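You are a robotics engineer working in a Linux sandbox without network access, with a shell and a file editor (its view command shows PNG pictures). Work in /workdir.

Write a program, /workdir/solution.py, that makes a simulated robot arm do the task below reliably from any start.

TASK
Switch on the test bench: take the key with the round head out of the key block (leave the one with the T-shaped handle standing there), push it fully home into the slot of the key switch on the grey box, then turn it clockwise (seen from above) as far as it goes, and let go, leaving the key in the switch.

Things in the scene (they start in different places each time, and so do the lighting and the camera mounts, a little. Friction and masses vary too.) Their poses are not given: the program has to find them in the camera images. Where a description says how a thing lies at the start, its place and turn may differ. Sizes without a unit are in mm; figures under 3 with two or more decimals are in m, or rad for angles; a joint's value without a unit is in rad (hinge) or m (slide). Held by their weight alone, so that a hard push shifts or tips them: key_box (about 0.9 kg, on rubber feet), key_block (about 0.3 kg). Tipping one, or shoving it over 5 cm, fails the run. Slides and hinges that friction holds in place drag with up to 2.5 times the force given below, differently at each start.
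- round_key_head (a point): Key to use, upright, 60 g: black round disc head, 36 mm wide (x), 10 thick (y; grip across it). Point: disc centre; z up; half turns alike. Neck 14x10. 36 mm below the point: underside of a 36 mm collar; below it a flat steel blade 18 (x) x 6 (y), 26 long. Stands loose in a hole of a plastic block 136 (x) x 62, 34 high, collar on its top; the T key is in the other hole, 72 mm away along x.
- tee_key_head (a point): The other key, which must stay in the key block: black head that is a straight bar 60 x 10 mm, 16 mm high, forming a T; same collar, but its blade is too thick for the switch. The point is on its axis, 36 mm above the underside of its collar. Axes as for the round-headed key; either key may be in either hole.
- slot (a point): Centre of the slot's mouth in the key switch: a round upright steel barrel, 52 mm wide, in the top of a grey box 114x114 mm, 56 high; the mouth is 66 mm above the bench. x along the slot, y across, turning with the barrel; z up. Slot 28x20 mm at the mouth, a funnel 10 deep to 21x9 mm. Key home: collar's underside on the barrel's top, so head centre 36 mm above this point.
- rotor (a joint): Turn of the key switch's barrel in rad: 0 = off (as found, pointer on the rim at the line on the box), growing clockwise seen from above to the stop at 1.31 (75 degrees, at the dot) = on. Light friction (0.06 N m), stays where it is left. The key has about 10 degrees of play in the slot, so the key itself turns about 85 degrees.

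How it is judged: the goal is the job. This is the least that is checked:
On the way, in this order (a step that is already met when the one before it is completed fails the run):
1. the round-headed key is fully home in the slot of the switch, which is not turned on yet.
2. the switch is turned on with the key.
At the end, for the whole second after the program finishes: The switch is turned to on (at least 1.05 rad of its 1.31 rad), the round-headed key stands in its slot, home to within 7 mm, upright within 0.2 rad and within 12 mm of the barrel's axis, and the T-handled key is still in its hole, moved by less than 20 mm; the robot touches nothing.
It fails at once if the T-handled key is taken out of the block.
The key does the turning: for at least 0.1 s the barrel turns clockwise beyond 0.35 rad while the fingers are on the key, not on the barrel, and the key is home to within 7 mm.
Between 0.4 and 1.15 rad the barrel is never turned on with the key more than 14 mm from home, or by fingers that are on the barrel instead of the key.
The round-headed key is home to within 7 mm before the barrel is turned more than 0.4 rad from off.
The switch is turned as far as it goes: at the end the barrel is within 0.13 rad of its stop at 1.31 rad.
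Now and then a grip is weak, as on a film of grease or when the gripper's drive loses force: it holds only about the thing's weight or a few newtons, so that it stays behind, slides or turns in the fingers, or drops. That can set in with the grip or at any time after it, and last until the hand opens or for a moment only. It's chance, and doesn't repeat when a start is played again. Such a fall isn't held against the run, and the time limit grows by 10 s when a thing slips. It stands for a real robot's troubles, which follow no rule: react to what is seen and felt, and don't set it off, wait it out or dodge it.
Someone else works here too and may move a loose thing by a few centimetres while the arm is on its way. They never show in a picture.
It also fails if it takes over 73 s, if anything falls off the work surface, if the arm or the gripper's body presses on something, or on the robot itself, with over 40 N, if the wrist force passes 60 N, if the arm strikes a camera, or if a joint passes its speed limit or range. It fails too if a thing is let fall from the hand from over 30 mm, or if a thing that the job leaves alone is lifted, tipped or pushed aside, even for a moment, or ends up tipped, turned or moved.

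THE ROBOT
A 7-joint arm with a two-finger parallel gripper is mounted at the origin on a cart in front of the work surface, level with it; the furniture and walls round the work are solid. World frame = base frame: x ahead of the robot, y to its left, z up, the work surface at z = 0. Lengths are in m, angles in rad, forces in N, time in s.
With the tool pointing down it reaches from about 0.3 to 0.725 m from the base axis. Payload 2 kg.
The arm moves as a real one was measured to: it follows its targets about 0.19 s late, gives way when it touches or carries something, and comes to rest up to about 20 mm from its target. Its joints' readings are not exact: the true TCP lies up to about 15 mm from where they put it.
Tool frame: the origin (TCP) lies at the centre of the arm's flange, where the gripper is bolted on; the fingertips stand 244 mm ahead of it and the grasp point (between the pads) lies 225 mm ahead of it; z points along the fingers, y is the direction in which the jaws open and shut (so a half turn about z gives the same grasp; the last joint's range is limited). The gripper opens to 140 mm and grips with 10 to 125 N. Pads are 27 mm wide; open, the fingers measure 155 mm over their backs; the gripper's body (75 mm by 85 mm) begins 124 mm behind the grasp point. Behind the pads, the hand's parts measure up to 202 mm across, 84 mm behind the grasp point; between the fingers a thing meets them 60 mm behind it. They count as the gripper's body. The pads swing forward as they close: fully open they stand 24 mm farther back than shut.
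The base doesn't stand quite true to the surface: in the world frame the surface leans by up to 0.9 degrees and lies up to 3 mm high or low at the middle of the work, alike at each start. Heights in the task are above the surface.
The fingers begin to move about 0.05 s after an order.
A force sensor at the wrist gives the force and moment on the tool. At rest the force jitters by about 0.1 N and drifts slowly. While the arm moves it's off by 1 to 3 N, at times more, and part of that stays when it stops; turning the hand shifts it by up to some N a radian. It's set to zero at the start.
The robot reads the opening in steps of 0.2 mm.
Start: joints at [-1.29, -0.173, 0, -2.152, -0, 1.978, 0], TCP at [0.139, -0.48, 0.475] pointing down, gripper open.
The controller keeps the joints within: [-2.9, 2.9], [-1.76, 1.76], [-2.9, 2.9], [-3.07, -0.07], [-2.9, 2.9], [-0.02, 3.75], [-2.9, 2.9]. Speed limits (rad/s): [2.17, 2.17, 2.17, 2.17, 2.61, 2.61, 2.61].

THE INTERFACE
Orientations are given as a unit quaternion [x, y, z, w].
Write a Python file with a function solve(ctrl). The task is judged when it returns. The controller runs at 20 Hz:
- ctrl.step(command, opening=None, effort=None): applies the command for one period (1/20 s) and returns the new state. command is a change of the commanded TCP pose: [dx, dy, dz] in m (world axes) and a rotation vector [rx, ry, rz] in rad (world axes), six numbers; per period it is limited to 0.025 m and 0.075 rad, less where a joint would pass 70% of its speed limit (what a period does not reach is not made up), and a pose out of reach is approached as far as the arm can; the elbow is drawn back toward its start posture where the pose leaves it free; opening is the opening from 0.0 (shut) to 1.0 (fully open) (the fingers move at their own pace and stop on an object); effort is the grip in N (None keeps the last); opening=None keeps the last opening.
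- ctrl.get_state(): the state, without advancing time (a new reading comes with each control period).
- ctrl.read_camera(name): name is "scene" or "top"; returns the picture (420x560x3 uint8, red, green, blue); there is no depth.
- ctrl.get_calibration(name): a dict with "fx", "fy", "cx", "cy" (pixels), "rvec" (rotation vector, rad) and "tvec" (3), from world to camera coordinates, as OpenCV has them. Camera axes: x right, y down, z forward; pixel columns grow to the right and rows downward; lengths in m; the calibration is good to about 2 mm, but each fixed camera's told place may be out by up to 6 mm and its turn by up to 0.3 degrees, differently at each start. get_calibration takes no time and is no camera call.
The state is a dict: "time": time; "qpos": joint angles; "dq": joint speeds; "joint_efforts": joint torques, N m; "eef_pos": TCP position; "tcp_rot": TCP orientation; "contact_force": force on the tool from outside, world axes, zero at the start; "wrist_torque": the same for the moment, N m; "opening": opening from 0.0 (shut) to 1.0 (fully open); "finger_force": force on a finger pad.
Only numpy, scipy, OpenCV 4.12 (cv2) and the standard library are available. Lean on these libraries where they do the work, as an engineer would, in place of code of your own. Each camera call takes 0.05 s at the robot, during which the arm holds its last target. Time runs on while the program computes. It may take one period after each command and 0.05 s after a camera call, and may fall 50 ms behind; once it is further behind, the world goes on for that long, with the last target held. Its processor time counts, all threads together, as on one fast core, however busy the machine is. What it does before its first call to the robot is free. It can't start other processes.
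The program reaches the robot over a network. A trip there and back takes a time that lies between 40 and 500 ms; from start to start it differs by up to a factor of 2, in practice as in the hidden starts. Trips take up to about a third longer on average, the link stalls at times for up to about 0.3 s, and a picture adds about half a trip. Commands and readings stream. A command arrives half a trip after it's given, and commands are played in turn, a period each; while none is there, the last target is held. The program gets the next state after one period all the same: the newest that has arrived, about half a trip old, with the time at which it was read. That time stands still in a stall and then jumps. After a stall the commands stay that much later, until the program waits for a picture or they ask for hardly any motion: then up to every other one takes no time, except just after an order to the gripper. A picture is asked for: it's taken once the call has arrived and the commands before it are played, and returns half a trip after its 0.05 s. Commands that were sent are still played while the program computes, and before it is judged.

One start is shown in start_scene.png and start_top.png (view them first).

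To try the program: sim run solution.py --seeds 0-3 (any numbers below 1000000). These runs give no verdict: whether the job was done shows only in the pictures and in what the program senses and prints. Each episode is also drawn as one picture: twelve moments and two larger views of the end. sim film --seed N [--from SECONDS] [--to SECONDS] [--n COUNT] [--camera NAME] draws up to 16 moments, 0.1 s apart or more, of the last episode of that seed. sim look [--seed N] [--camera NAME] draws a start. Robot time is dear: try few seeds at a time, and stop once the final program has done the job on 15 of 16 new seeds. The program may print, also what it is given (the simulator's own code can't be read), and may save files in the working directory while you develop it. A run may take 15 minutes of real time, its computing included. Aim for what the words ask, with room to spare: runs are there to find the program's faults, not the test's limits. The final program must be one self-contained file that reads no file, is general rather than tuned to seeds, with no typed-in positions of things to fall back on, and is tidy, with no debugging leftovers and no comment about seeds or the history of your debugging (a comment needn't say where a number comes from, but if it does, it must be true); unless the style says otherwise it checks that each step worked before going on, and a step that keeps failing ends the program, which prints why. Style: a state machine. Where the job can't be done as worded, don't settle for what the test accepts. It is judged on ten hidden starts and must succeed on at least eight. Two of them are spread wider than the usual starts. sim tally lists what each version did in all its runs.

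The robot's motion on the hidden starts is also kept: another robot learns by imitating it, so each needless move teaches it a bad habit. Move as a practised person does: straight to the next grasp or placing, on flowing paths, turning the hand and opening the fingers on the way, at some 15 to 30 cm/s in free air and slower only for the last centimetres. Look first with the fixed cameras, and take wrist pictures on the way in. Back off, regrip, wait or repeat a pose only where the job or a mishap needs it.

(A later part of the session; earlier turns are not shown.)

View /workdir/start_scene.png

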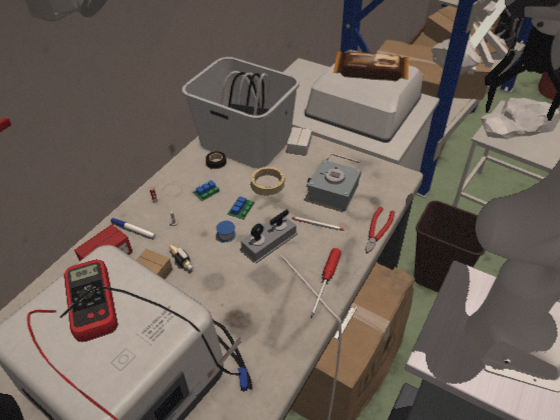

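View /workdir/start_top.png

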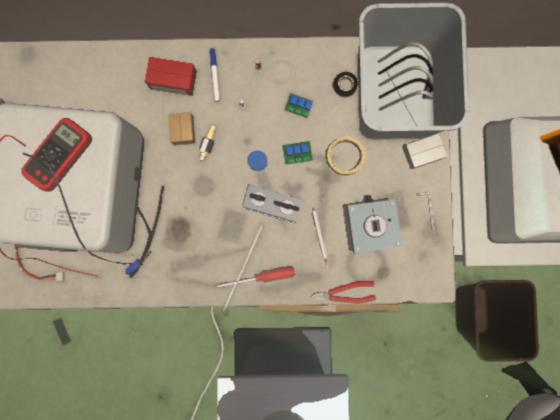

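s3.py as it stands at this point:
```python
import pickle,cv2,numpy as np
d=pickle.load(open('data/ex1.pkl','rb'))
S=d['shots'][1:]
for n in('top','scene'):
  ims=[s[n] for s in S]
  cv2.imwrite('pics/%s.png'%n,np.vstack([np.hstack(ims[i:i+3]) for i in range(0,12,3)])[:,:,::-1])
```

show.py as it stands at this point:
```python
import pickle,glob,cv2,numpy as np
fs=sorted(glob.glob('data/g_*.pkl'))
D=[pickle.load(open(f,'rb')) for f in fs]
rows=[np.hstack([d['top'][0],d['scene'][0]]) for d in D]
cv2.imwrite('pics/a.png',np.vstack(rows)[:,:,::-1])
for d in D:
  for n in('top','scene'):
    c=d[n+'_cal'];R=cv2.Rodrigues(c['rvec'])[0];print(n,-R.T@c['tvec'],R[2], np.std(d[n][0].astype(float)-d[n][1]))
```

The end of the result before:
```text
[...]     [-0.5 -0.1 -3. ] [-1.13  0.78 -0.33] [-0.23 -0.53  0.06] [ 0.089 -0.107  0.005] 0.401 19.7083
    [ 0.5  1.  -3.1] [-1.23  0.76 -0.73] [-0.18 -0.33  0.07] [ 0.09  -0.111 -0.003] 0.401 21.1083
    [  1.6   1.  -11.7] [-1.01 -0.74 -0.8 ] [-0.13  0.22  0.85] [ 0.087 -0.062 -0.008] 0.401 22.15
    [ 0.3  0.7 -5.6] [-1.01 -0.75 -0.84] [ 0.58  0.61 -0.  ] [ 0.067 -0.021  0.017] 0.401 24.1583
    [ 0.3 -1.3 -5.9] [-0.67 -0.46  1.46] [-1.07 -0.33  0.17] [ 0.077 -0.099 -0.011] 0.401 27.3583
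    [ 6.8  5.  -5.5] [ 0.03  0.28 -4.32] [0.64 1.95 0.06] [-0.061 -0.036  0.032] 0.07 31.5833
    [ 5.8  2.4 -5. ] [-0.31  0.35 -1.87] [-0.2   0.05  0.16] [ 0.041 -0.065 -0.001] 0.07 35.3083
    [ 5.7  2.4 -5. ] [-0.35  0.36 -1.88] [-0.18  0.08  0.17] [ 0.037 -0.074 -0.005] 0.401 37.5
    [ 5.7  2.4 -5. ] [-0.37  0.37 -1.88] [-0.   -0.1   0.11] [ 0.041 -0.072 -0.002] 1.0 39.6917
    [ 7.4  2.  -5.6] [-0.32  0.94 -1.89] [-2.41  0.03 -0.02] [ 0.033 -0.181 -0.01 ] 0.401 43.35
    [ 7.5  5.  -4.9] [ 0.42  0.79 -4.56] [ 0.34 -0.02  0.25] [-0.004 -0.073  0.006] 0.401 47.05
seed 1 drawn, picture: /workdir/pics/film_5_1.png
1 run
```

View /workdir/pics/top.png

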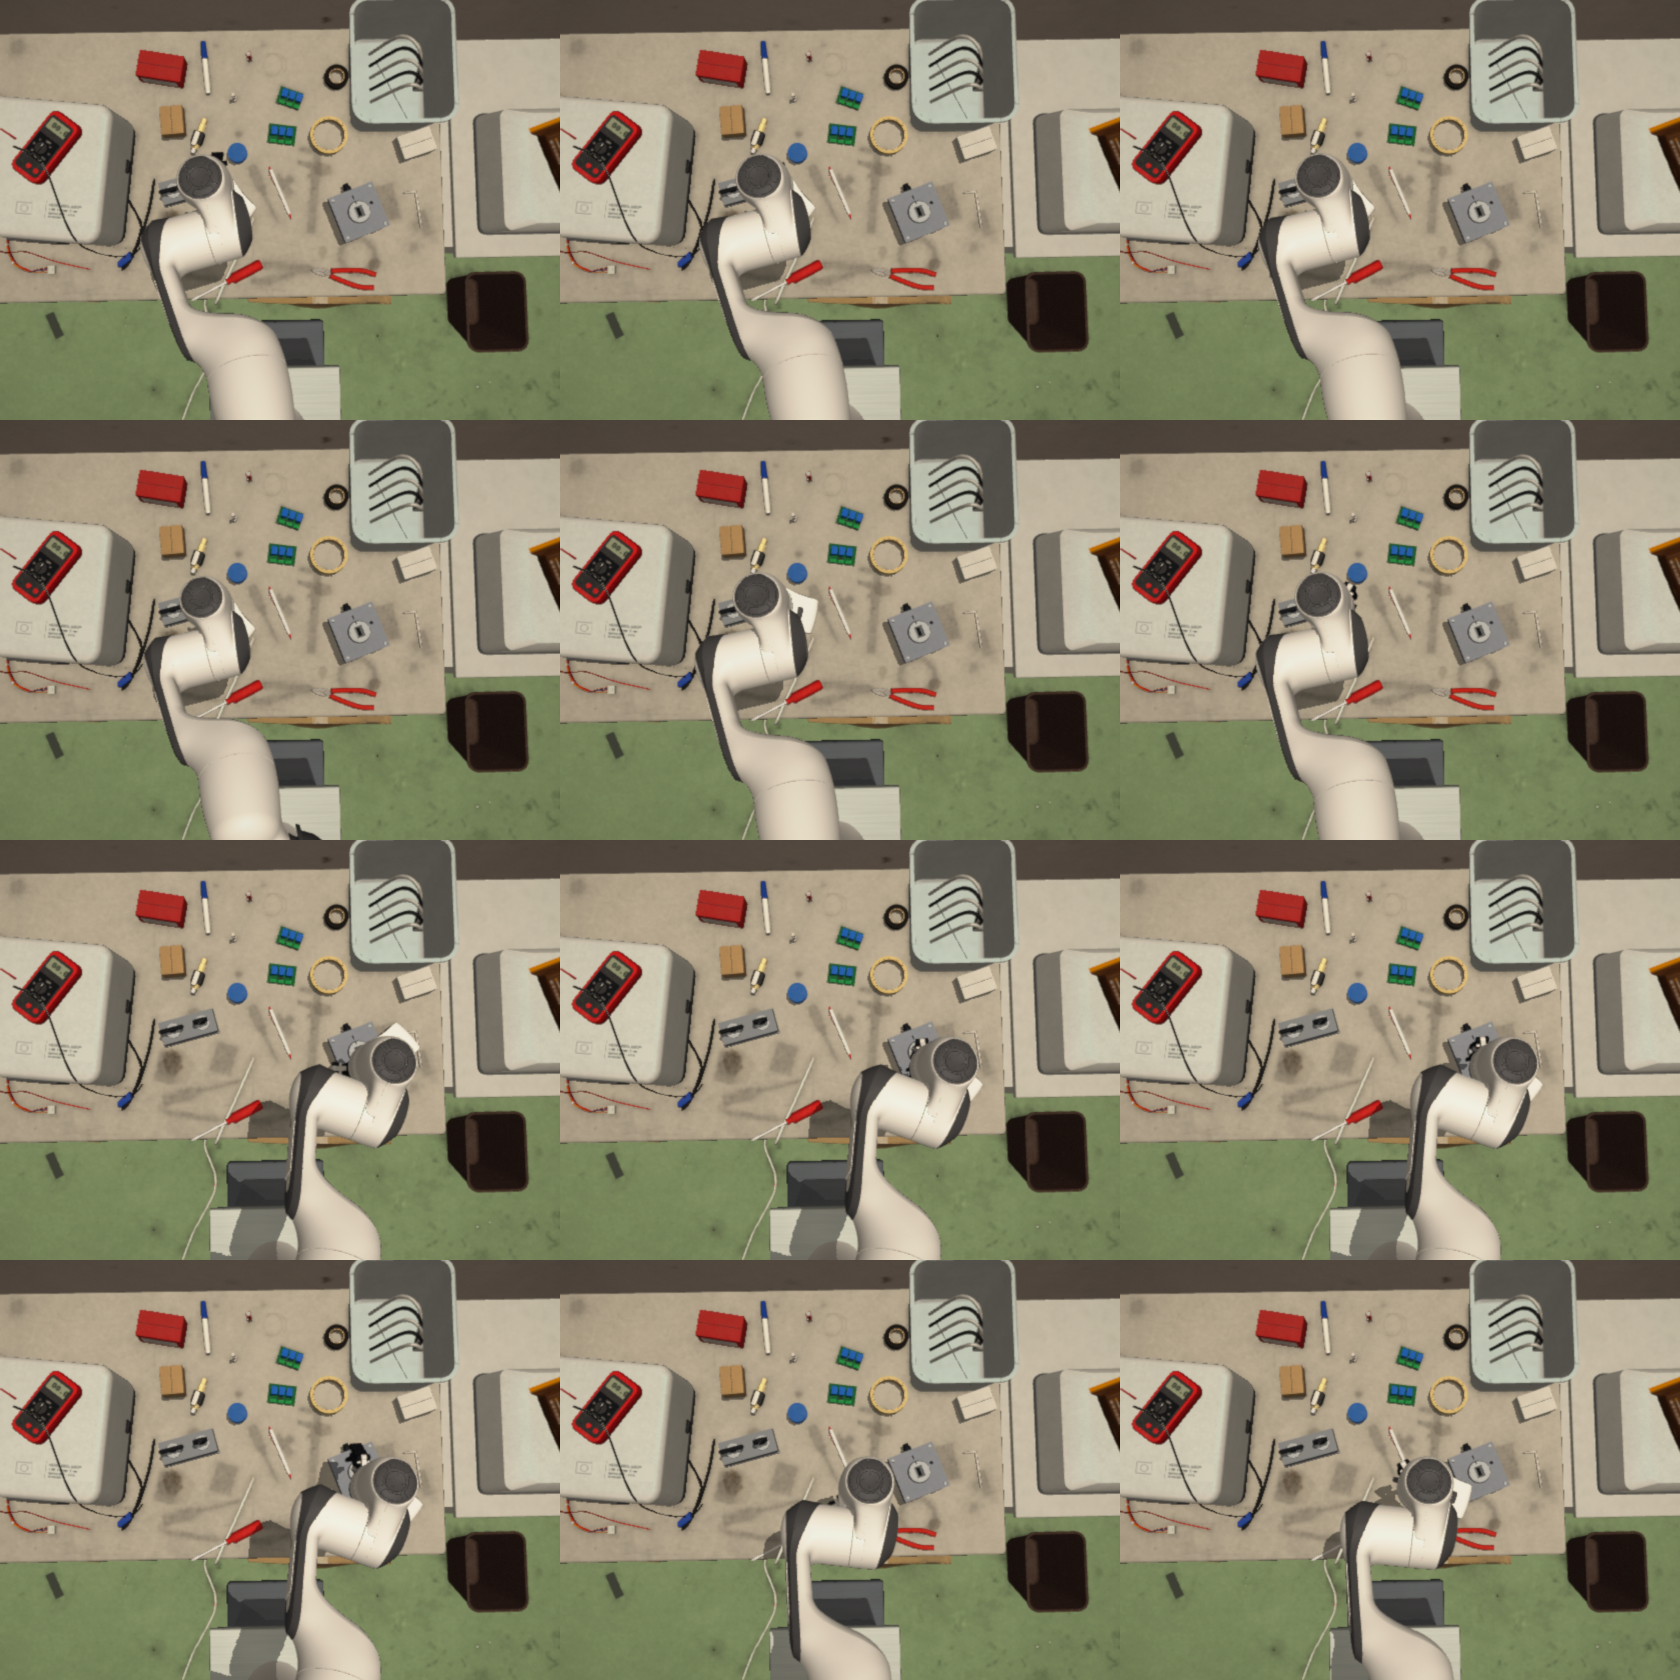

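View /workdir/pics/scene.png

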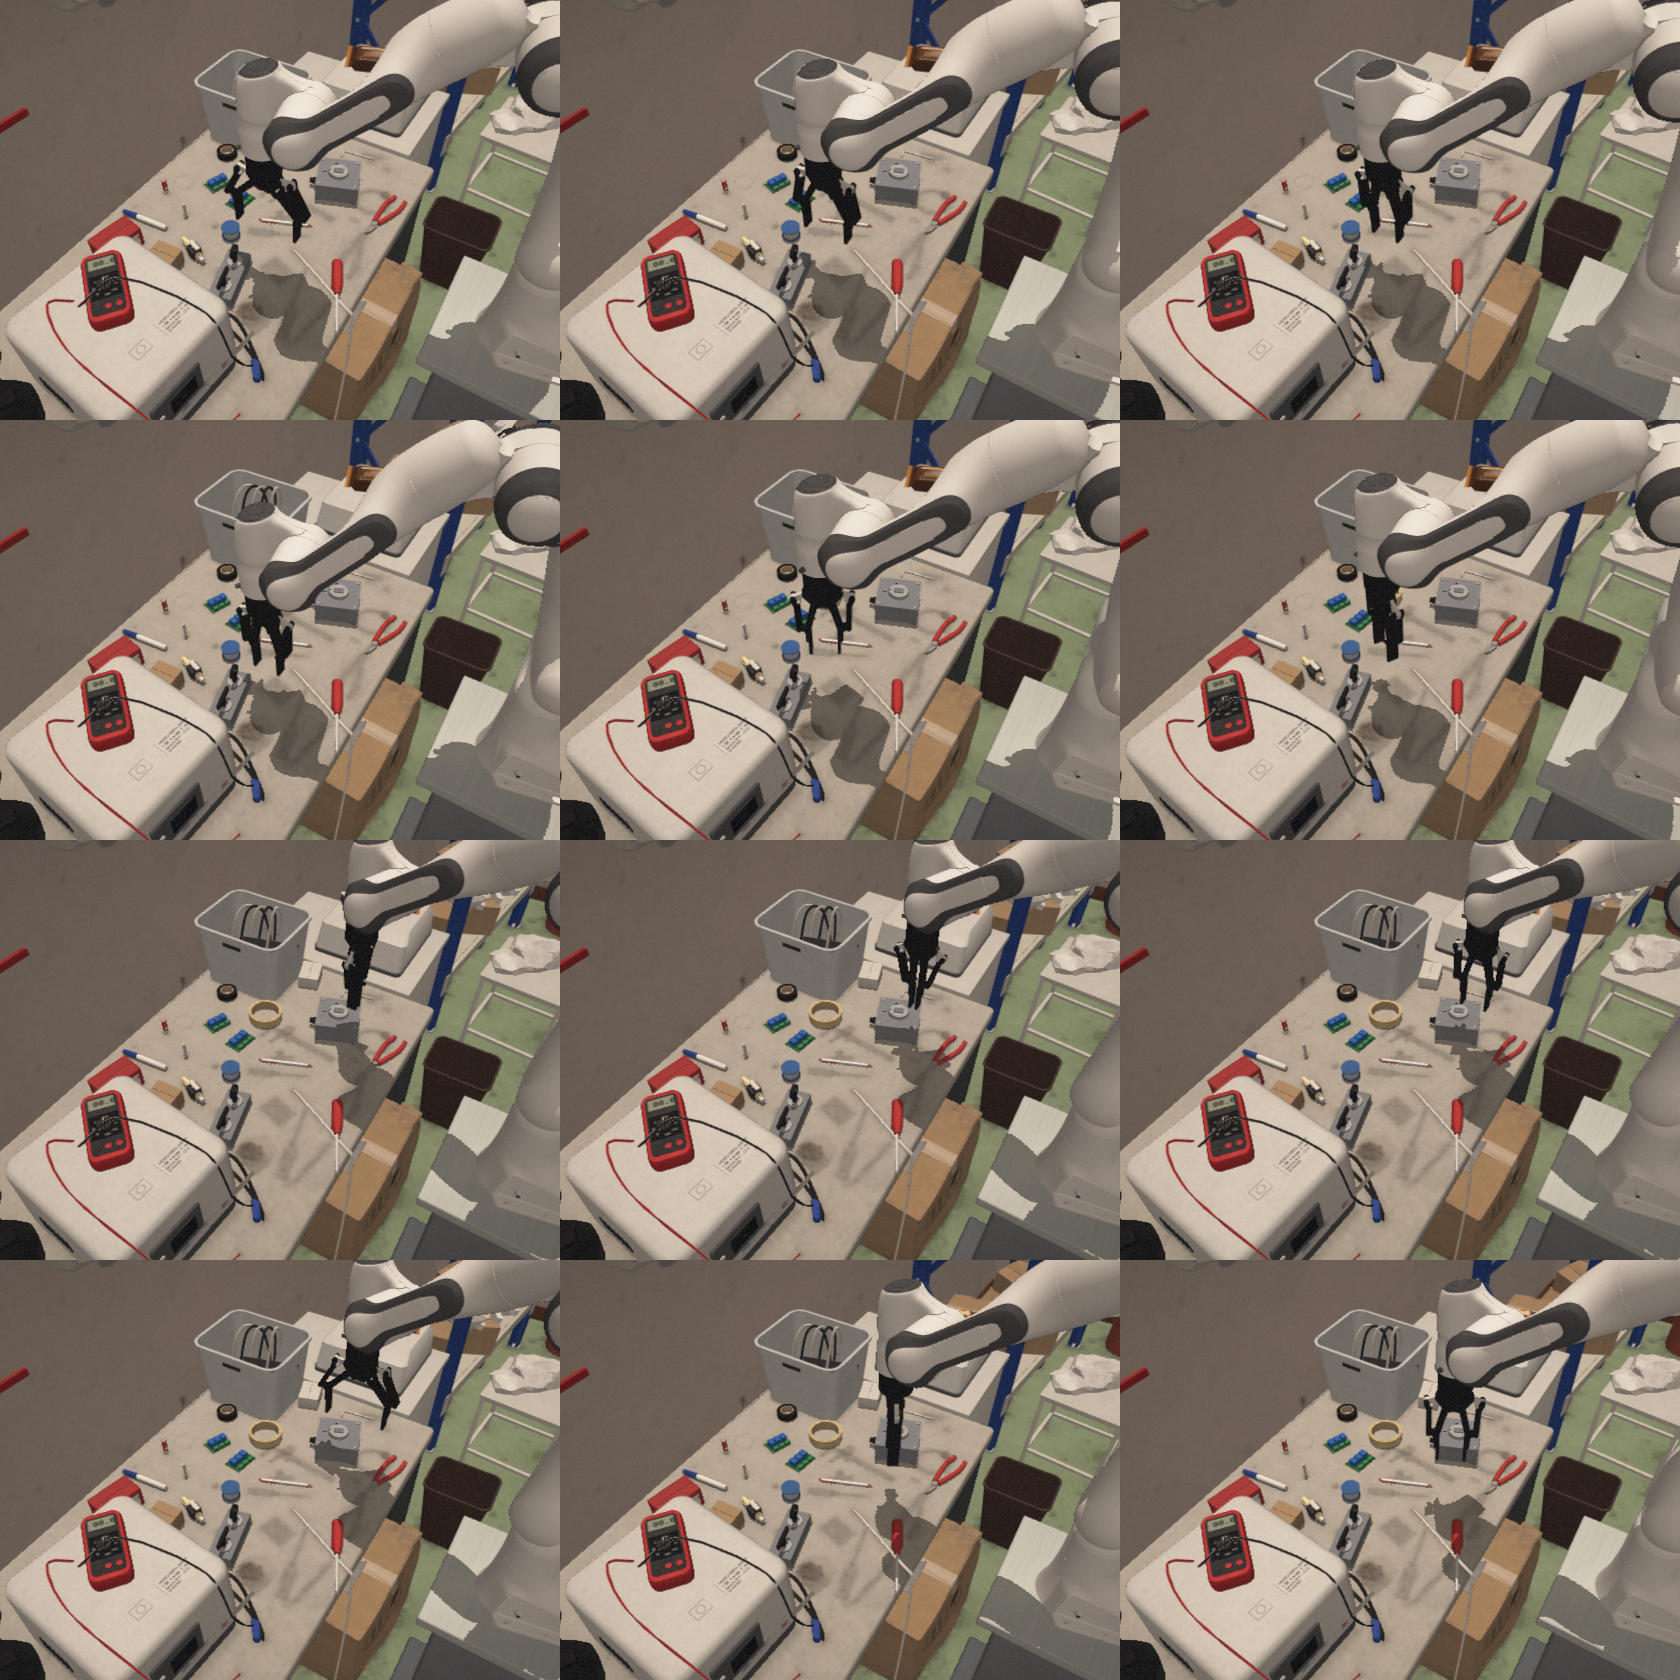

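```bash
cd /workdir; cat > plot.py <<'E'
import numpy as np,cv2
def plot(panels,fn,W=1600,H=260):
    out=[]
    cols=[(0,0,220),(0,150,0),(220,0,0),(0,0,0),(200,0,200),(0,170,200),(150,150,0)]
    for name,t,Y in panels:
        Y=np.asarray(Y,float).reshape(len(t),-1);t=np.asarray(t)
        im=np.full((H,W,3),255,np.uint8);lo,hi=np.nanmin(Y),np.nanmax(Y);hi+=1e-9
        X=lambda t_:60+(t_-t[0])/(t[-1]-t[0])*(W-70);f=lambda y:H-15-(y-lo)/(hi-lo)*(H-30)
        s=10**np.floor(np.log10((hi-lo)/2));s*=1 if (hi-lo)/s<8 else 2
        for y in np.arange(np.ceil(lo/s)*s,hi,s):
            cv2.line(im,(60,int(f(y))),(W,int(f(y))),(215,)*3);cv2.putText(im,'%.3g'%round(y,9),(2,int(f(y))+4),0,.4,(0,0,0))
        for x in np.arange(np.ceil(t[0]),t[-1]):
            cv2.line(im,(int(X(x)),0),(int(X(x)),H),(225,)*3);cv2.putText(im,'%d'%x,(int(X(x)),H-3),0,.35,(0,0,0))
        for j in range(Y.shape[1]): cv2.polylines(im,[np.c_[X(t),f(Y[:,j])].astype(np.int32)],False,cols[j],1,cv2.LINE_AA)
        cv2.putText(im,name,(70,14),0,.5,(0,0,0));out.append(im)
    cv2.imwrite(fn,np.vstack(out))
E
cat > s4.py <<'E'
import pickle,cv2,numpy as np
from plot import plot
from scipy.spatial.transform import Rotation as Ro
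d=pickle.load(open('data/ex1.pkl','rb'));L=d['log']
g=lambda k:np.array([l[k] for l in L])
t=np.arange(len(L))*.05
e=(g('eef_pos')-g('cp'))*1e3;er=np.degrees((Ro.from_quat(g('tcp_rot'))*Ro.from_quat(g('cR')).inv()).as_rotvec())
tip=(g('eef_pos')+Ro.from_quat(g('tcp_rot')).apply([0,0,.225])-g('cp')-[0,0,-.225])*1e3
plot([('err',t,np.clip(e,-20,20)),('tip',t,np.clip(tip,-20,20)),('rot',t,np.clip(er,-5,5)),('F',t,g('contact_force')),('T',t,g('wrist_torque')),('dq',t,np.clip(g('dq'),-.1,.1)),('open',t,g('opening'))],'pics/p.png')
print(np.round(np.diff(g('time'))[:100],3))
S=d['shots']
def proj(n,P):
    c=d['cal'][n];return cv2.projectPoints(np.array(P,float).reshape(-1,3),c['rvec'],c['tvec'],np.array([[c['fx'],0,c['cx']],[0,c['fy'],c['cy']],[0,0,1]]),None)[0][:,0]
ims=[]
for s in S[1:]:
    R=Ro.from_quat(s['s']['tcp_rot']);u,v=proj('scene',s['s']['eef_pos']+R.apply([0,0,.15]))[0].astype(int)
    im=(255*(s['scene'][v-50:v+50,u-50:u+50]/255)**.6).astype(np.uint8)
    ims.append(cv2.resize(im,None,fx=5,fy=5,interpolation=cv2.INTER_CUBIC))
cv2.imwrite('pics/a.png',np.vstack([np.hstack(ims[i:i+4]) for i in range(0,12,4)])[:,:,::-1])
E
python3 s4.py
```

View /workdir/pics/p.png

View /workdir/pics/a.png

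```text
[0.042 0.05  0.067 0.008 0.05  0.092 0.05  0.058 0.017 0.05  0.083 0.05
 0.033 0.067 0.042 0.05  0.058 0.033 0.05  0.058 0.025 0.05  0.083 0.05
 0.033 0.05  0.05  0.067 0.05  0.05  0.042 0.025 0.042 0.042 0.1   0.05
 0.05  0.042 0.05  0.058 0.05  0.05  0.05  0.05  0.042 0.058 0.042 0.042
 0.067 0.05  0.05  0.05  0.05  0.042 0.05  0.058 0.033 0.05  0.05  0.058
 0.058 0.05  0.042 0.05  0.05  0.058 0.042 0.042 0.058 0.05  0.05  0.042
 0.067 0.042 0.05  0.058 0.05  0.033 0.05  0.067 0.025 0.05  0.067 0.708
 0.042 0.05  0.075 0.05  0.05  0.025 0.025 0.092 0.042 0.067 0.042 0.042
 0.058 0.058 0.042 0.033]
```

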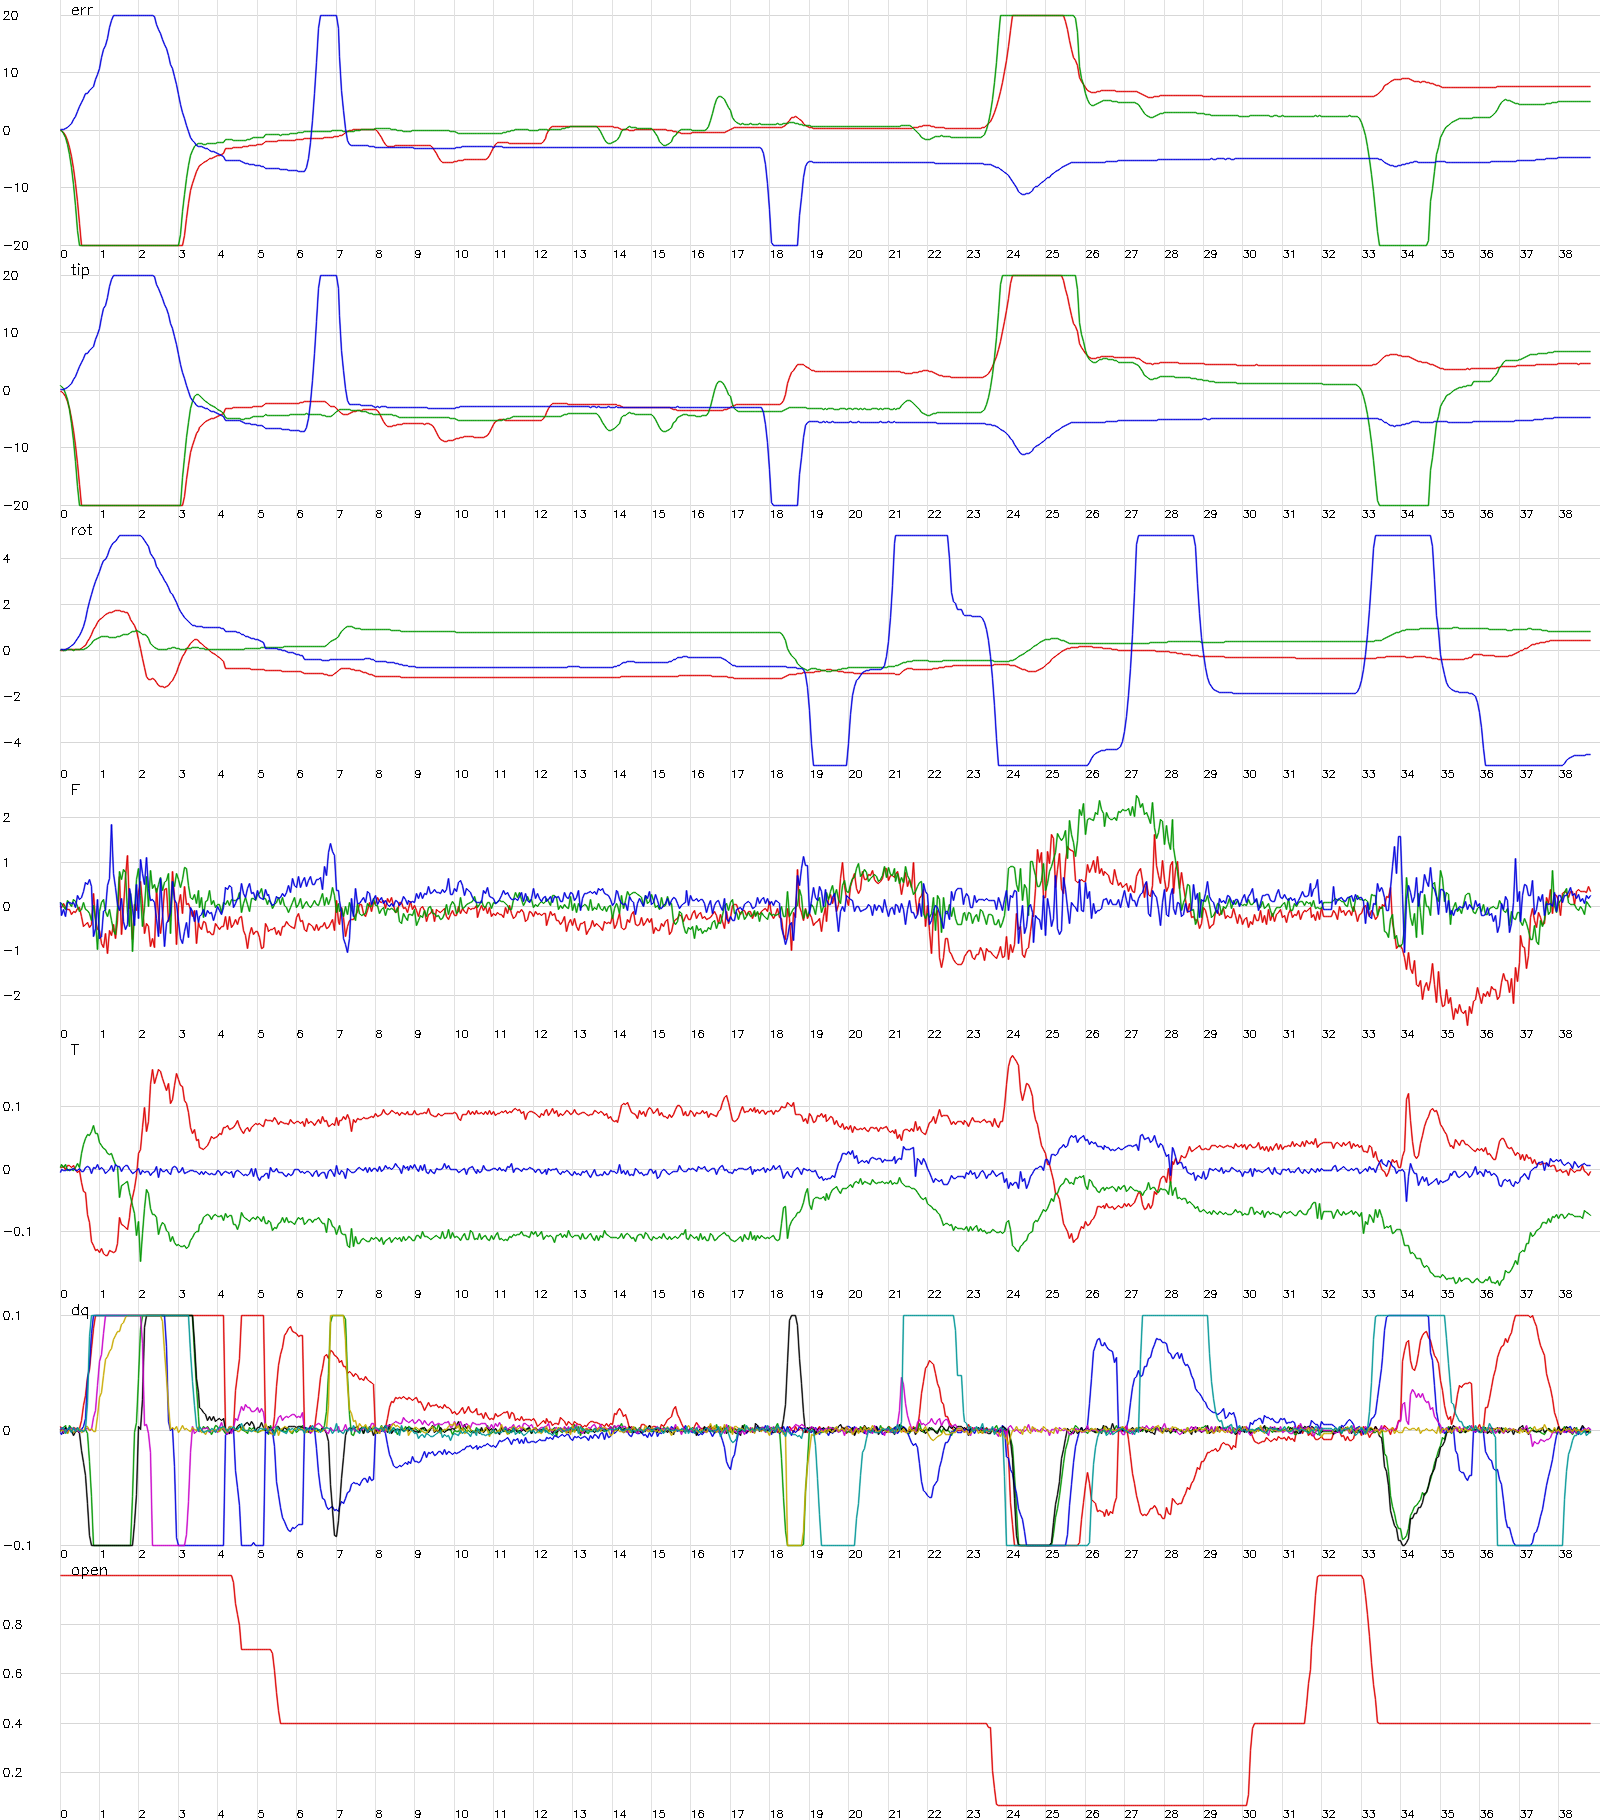

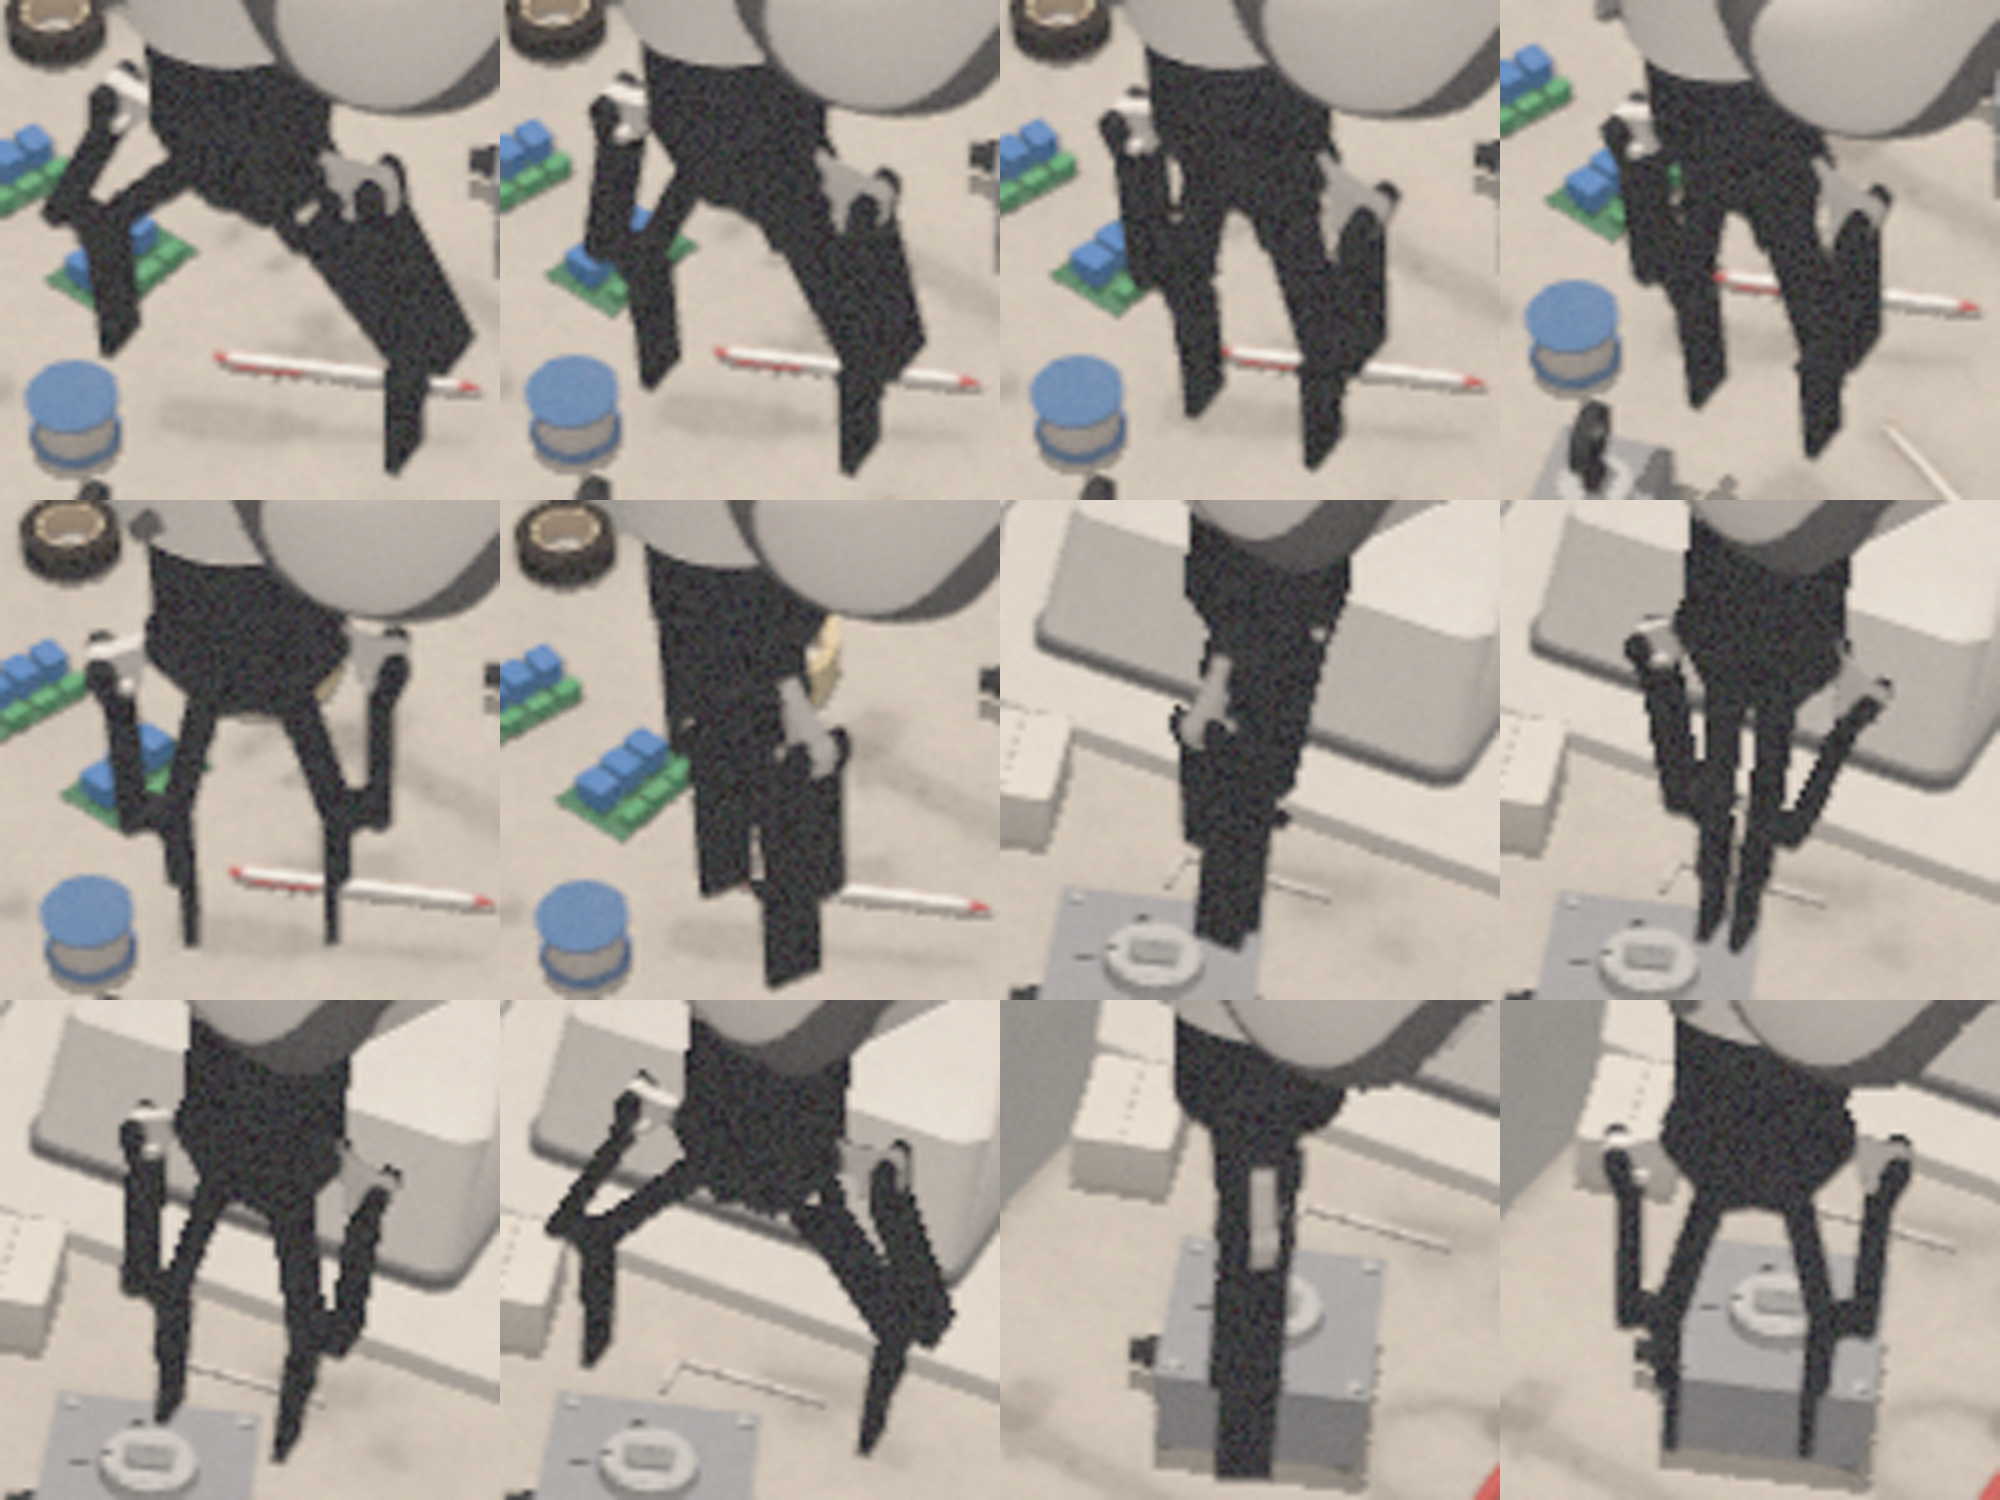

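```bash
cd /workdir; cat > cov.py <<'E'
import pickle,cv2,numpy as np
from scipy.spatial.transform import Rotation as Ro
np.set_printoptions(precision=2,suppress=True)
d=pickle.load(open('data/ex1.pkl','rb'));S=d['shots']
DH=[(0,.333,0),(0,0,-np.pi/2),(0,.316,np.pi/2),(.0825,0,np.pi/2),(-.0825,.384,-np.pi/2),(0,0,np.pi/2),(.088,.107,np.pi/2)]
def fk(q):
    T=np.eye(4)
    for (a,dd,al),t in zip(DH,q):
        c,s,ca,sa=np.cos(t),np.sin(t),np.cos(al),np.sin(al)
        T=T@np.array([[c,-s,0,a],[s*ca,c*ca,-sa,-sa*dd],[s*sa,c*sa,ca,ca*dd],[0,0,0,1]])
    return T
for s in S[:8:3]:
    T=fk(s['s']['qpos']);print((T[:3,3]-s['s']['eef_pos'])*1e3,(Ro.from_matrix(T[:3,:3]).inv()*Ro.from_quat(s['s']['tcp_rot'])).as_rotvec(),s['s']['qpos'])
def proj(n,P,x):
    c=d['cal'][n];R=cv2.Rodrigues(c['rvec'])[0];C=-R.T@c['tvec'];e=x[:6] if n=='top' else x[6:12]
    p=R@Ro.from_rotvec(e[3:]).apply(P-C-e[:3]);return p[:2]/p[2]*c['fx']
hand=lambda i,z,x,o=np.zeros(3):(fk(S[i]['s']['qpos']+x[12:19])@np.r_[o+[0,0,z],1])[:3]
def on(p,x,j): return np.array([p[0]+x[j],p[1]+x[j+1],p[2]+x[19]+x[20]*(p[0]-.5)+x[21]*p[1]])
K=[.56,.11,.05];B=[.47,-.19,.066]
sig=np.array(([.0028]*3+[.0023]*3)*2+[.006]*7+[.002,.009,.009]+[.1]*4)
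def J(f):
    return np.array([(f(np.eye(26)[i]*1e-6)-f(np.zeros(26)))/1e-6 for i in range(26)]).T
print('tcp',np.sqrt(np.diag(J(lambda x:hand(4,0,x))@np.diag(sig**2)@J(lambda x:hand(4,0,x)).T))*1e3)
base=[lambda x,n=n,p=p,j=j:proj(n,on(p,x,j),x) for n in('top','scene') for p,j in((K,22),(B,24))]
tip=lambda x:proj('scene',hand(4,.24,x),x);capT=lambda x:proj('top',hand(4,-.19,x),x);capS=lambda x:proj('scene',hand(4,-.19,x),x)
tipB=lambda x:proj('scene',hand(7,.28,x),x);capB=lambda x:proj('top',hand(7,-.19,x),x)
tip0=lambda x:proj('scene',hand(0,.22,x),x)
for name,M in dict(none=[],tip=[tip],tipcap=[tip,capT],all=[tip,capT,capS],B=[tip,capT,tipB],B2=[tip,capT,tipB,capB],B3=[tip,capT,capS,tipB,capB],B0=[tip,tipB]).items():
    H=np.vstack([J(f) for f in base+M])/.4;P=np.linalg.inv(H.T@H+np.diag(sig**-2.))
    print(name,*[np.sqrt(np.diag(G@P@G.T))*1e3 for G in(J(lambda x:hand(4,.225,x)-on(K,x,22)),J(lambda x:hand(7,.28,x)-on(B,x,24)))])
ims=[]
for s in S[1:]:
  for n in('top','scene'):
    c=d['cal'][n];u,v=(proj(n,s['s']['eef_pos']+[0,0,.19],np.zeros(26))+[c['cx'],c['cy']]).astype(int)
    im=np.pad(s[n],((50,50),(50,50),(0,0)));v=max(v,0)
    ims.append(cv2.resize(im[v+10:v+90,u+10:u+90],None,fx=5,fy=5,interpolation=cv2.INTER_CUBIC))
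cv2.imwrite('pics/a.png',np.vstack([np.hstack([ims[j] for j in r]) for r in([0,1,6,7],[12,14,20,21])])[:,:,::-1])
E
python3 cov.py
```

View /workdir/pics/a.png

```text
[-0.    0.   -0.03] [ 0.  0. -0.] [-1.29 -0.17 -0.   -2.15 -0.    1.98  0.  ]
[-0.   -0.   -0.03] [-0. -0.  0.] [ 0.    0.14  0.2  -2.09 -0.06  2.22  1.81]
[ 0.   -0.   -0.03] [-0. -0. -0.] [ 0.21  0.13 -0.02 -2.07 -0.01  2.21  2.29]
tcp [2.16 4.72 4.27]
none [5.16 5.99 4.73] [5.34 5.71 4.68]
tip [1.85 2.53 3.18] [1.92 3.   3.08]
tipcap [1.37 1.62 2.28] [1.82 2.53 2.4 ]
all [1.34 1.52 1.92] [1.82 2.42 2.06]
B [1.34 1.54 2.23] [1.37 2.26 2.26]
B2 [1.33 1.45 2.05] [1.24 2.06 2.14]
B3 [1.28 1.38 1.84] [1.2  1.85 1.95]
B0 [1.83 2.47 3.05] [1.53 2.83 2.84]
```

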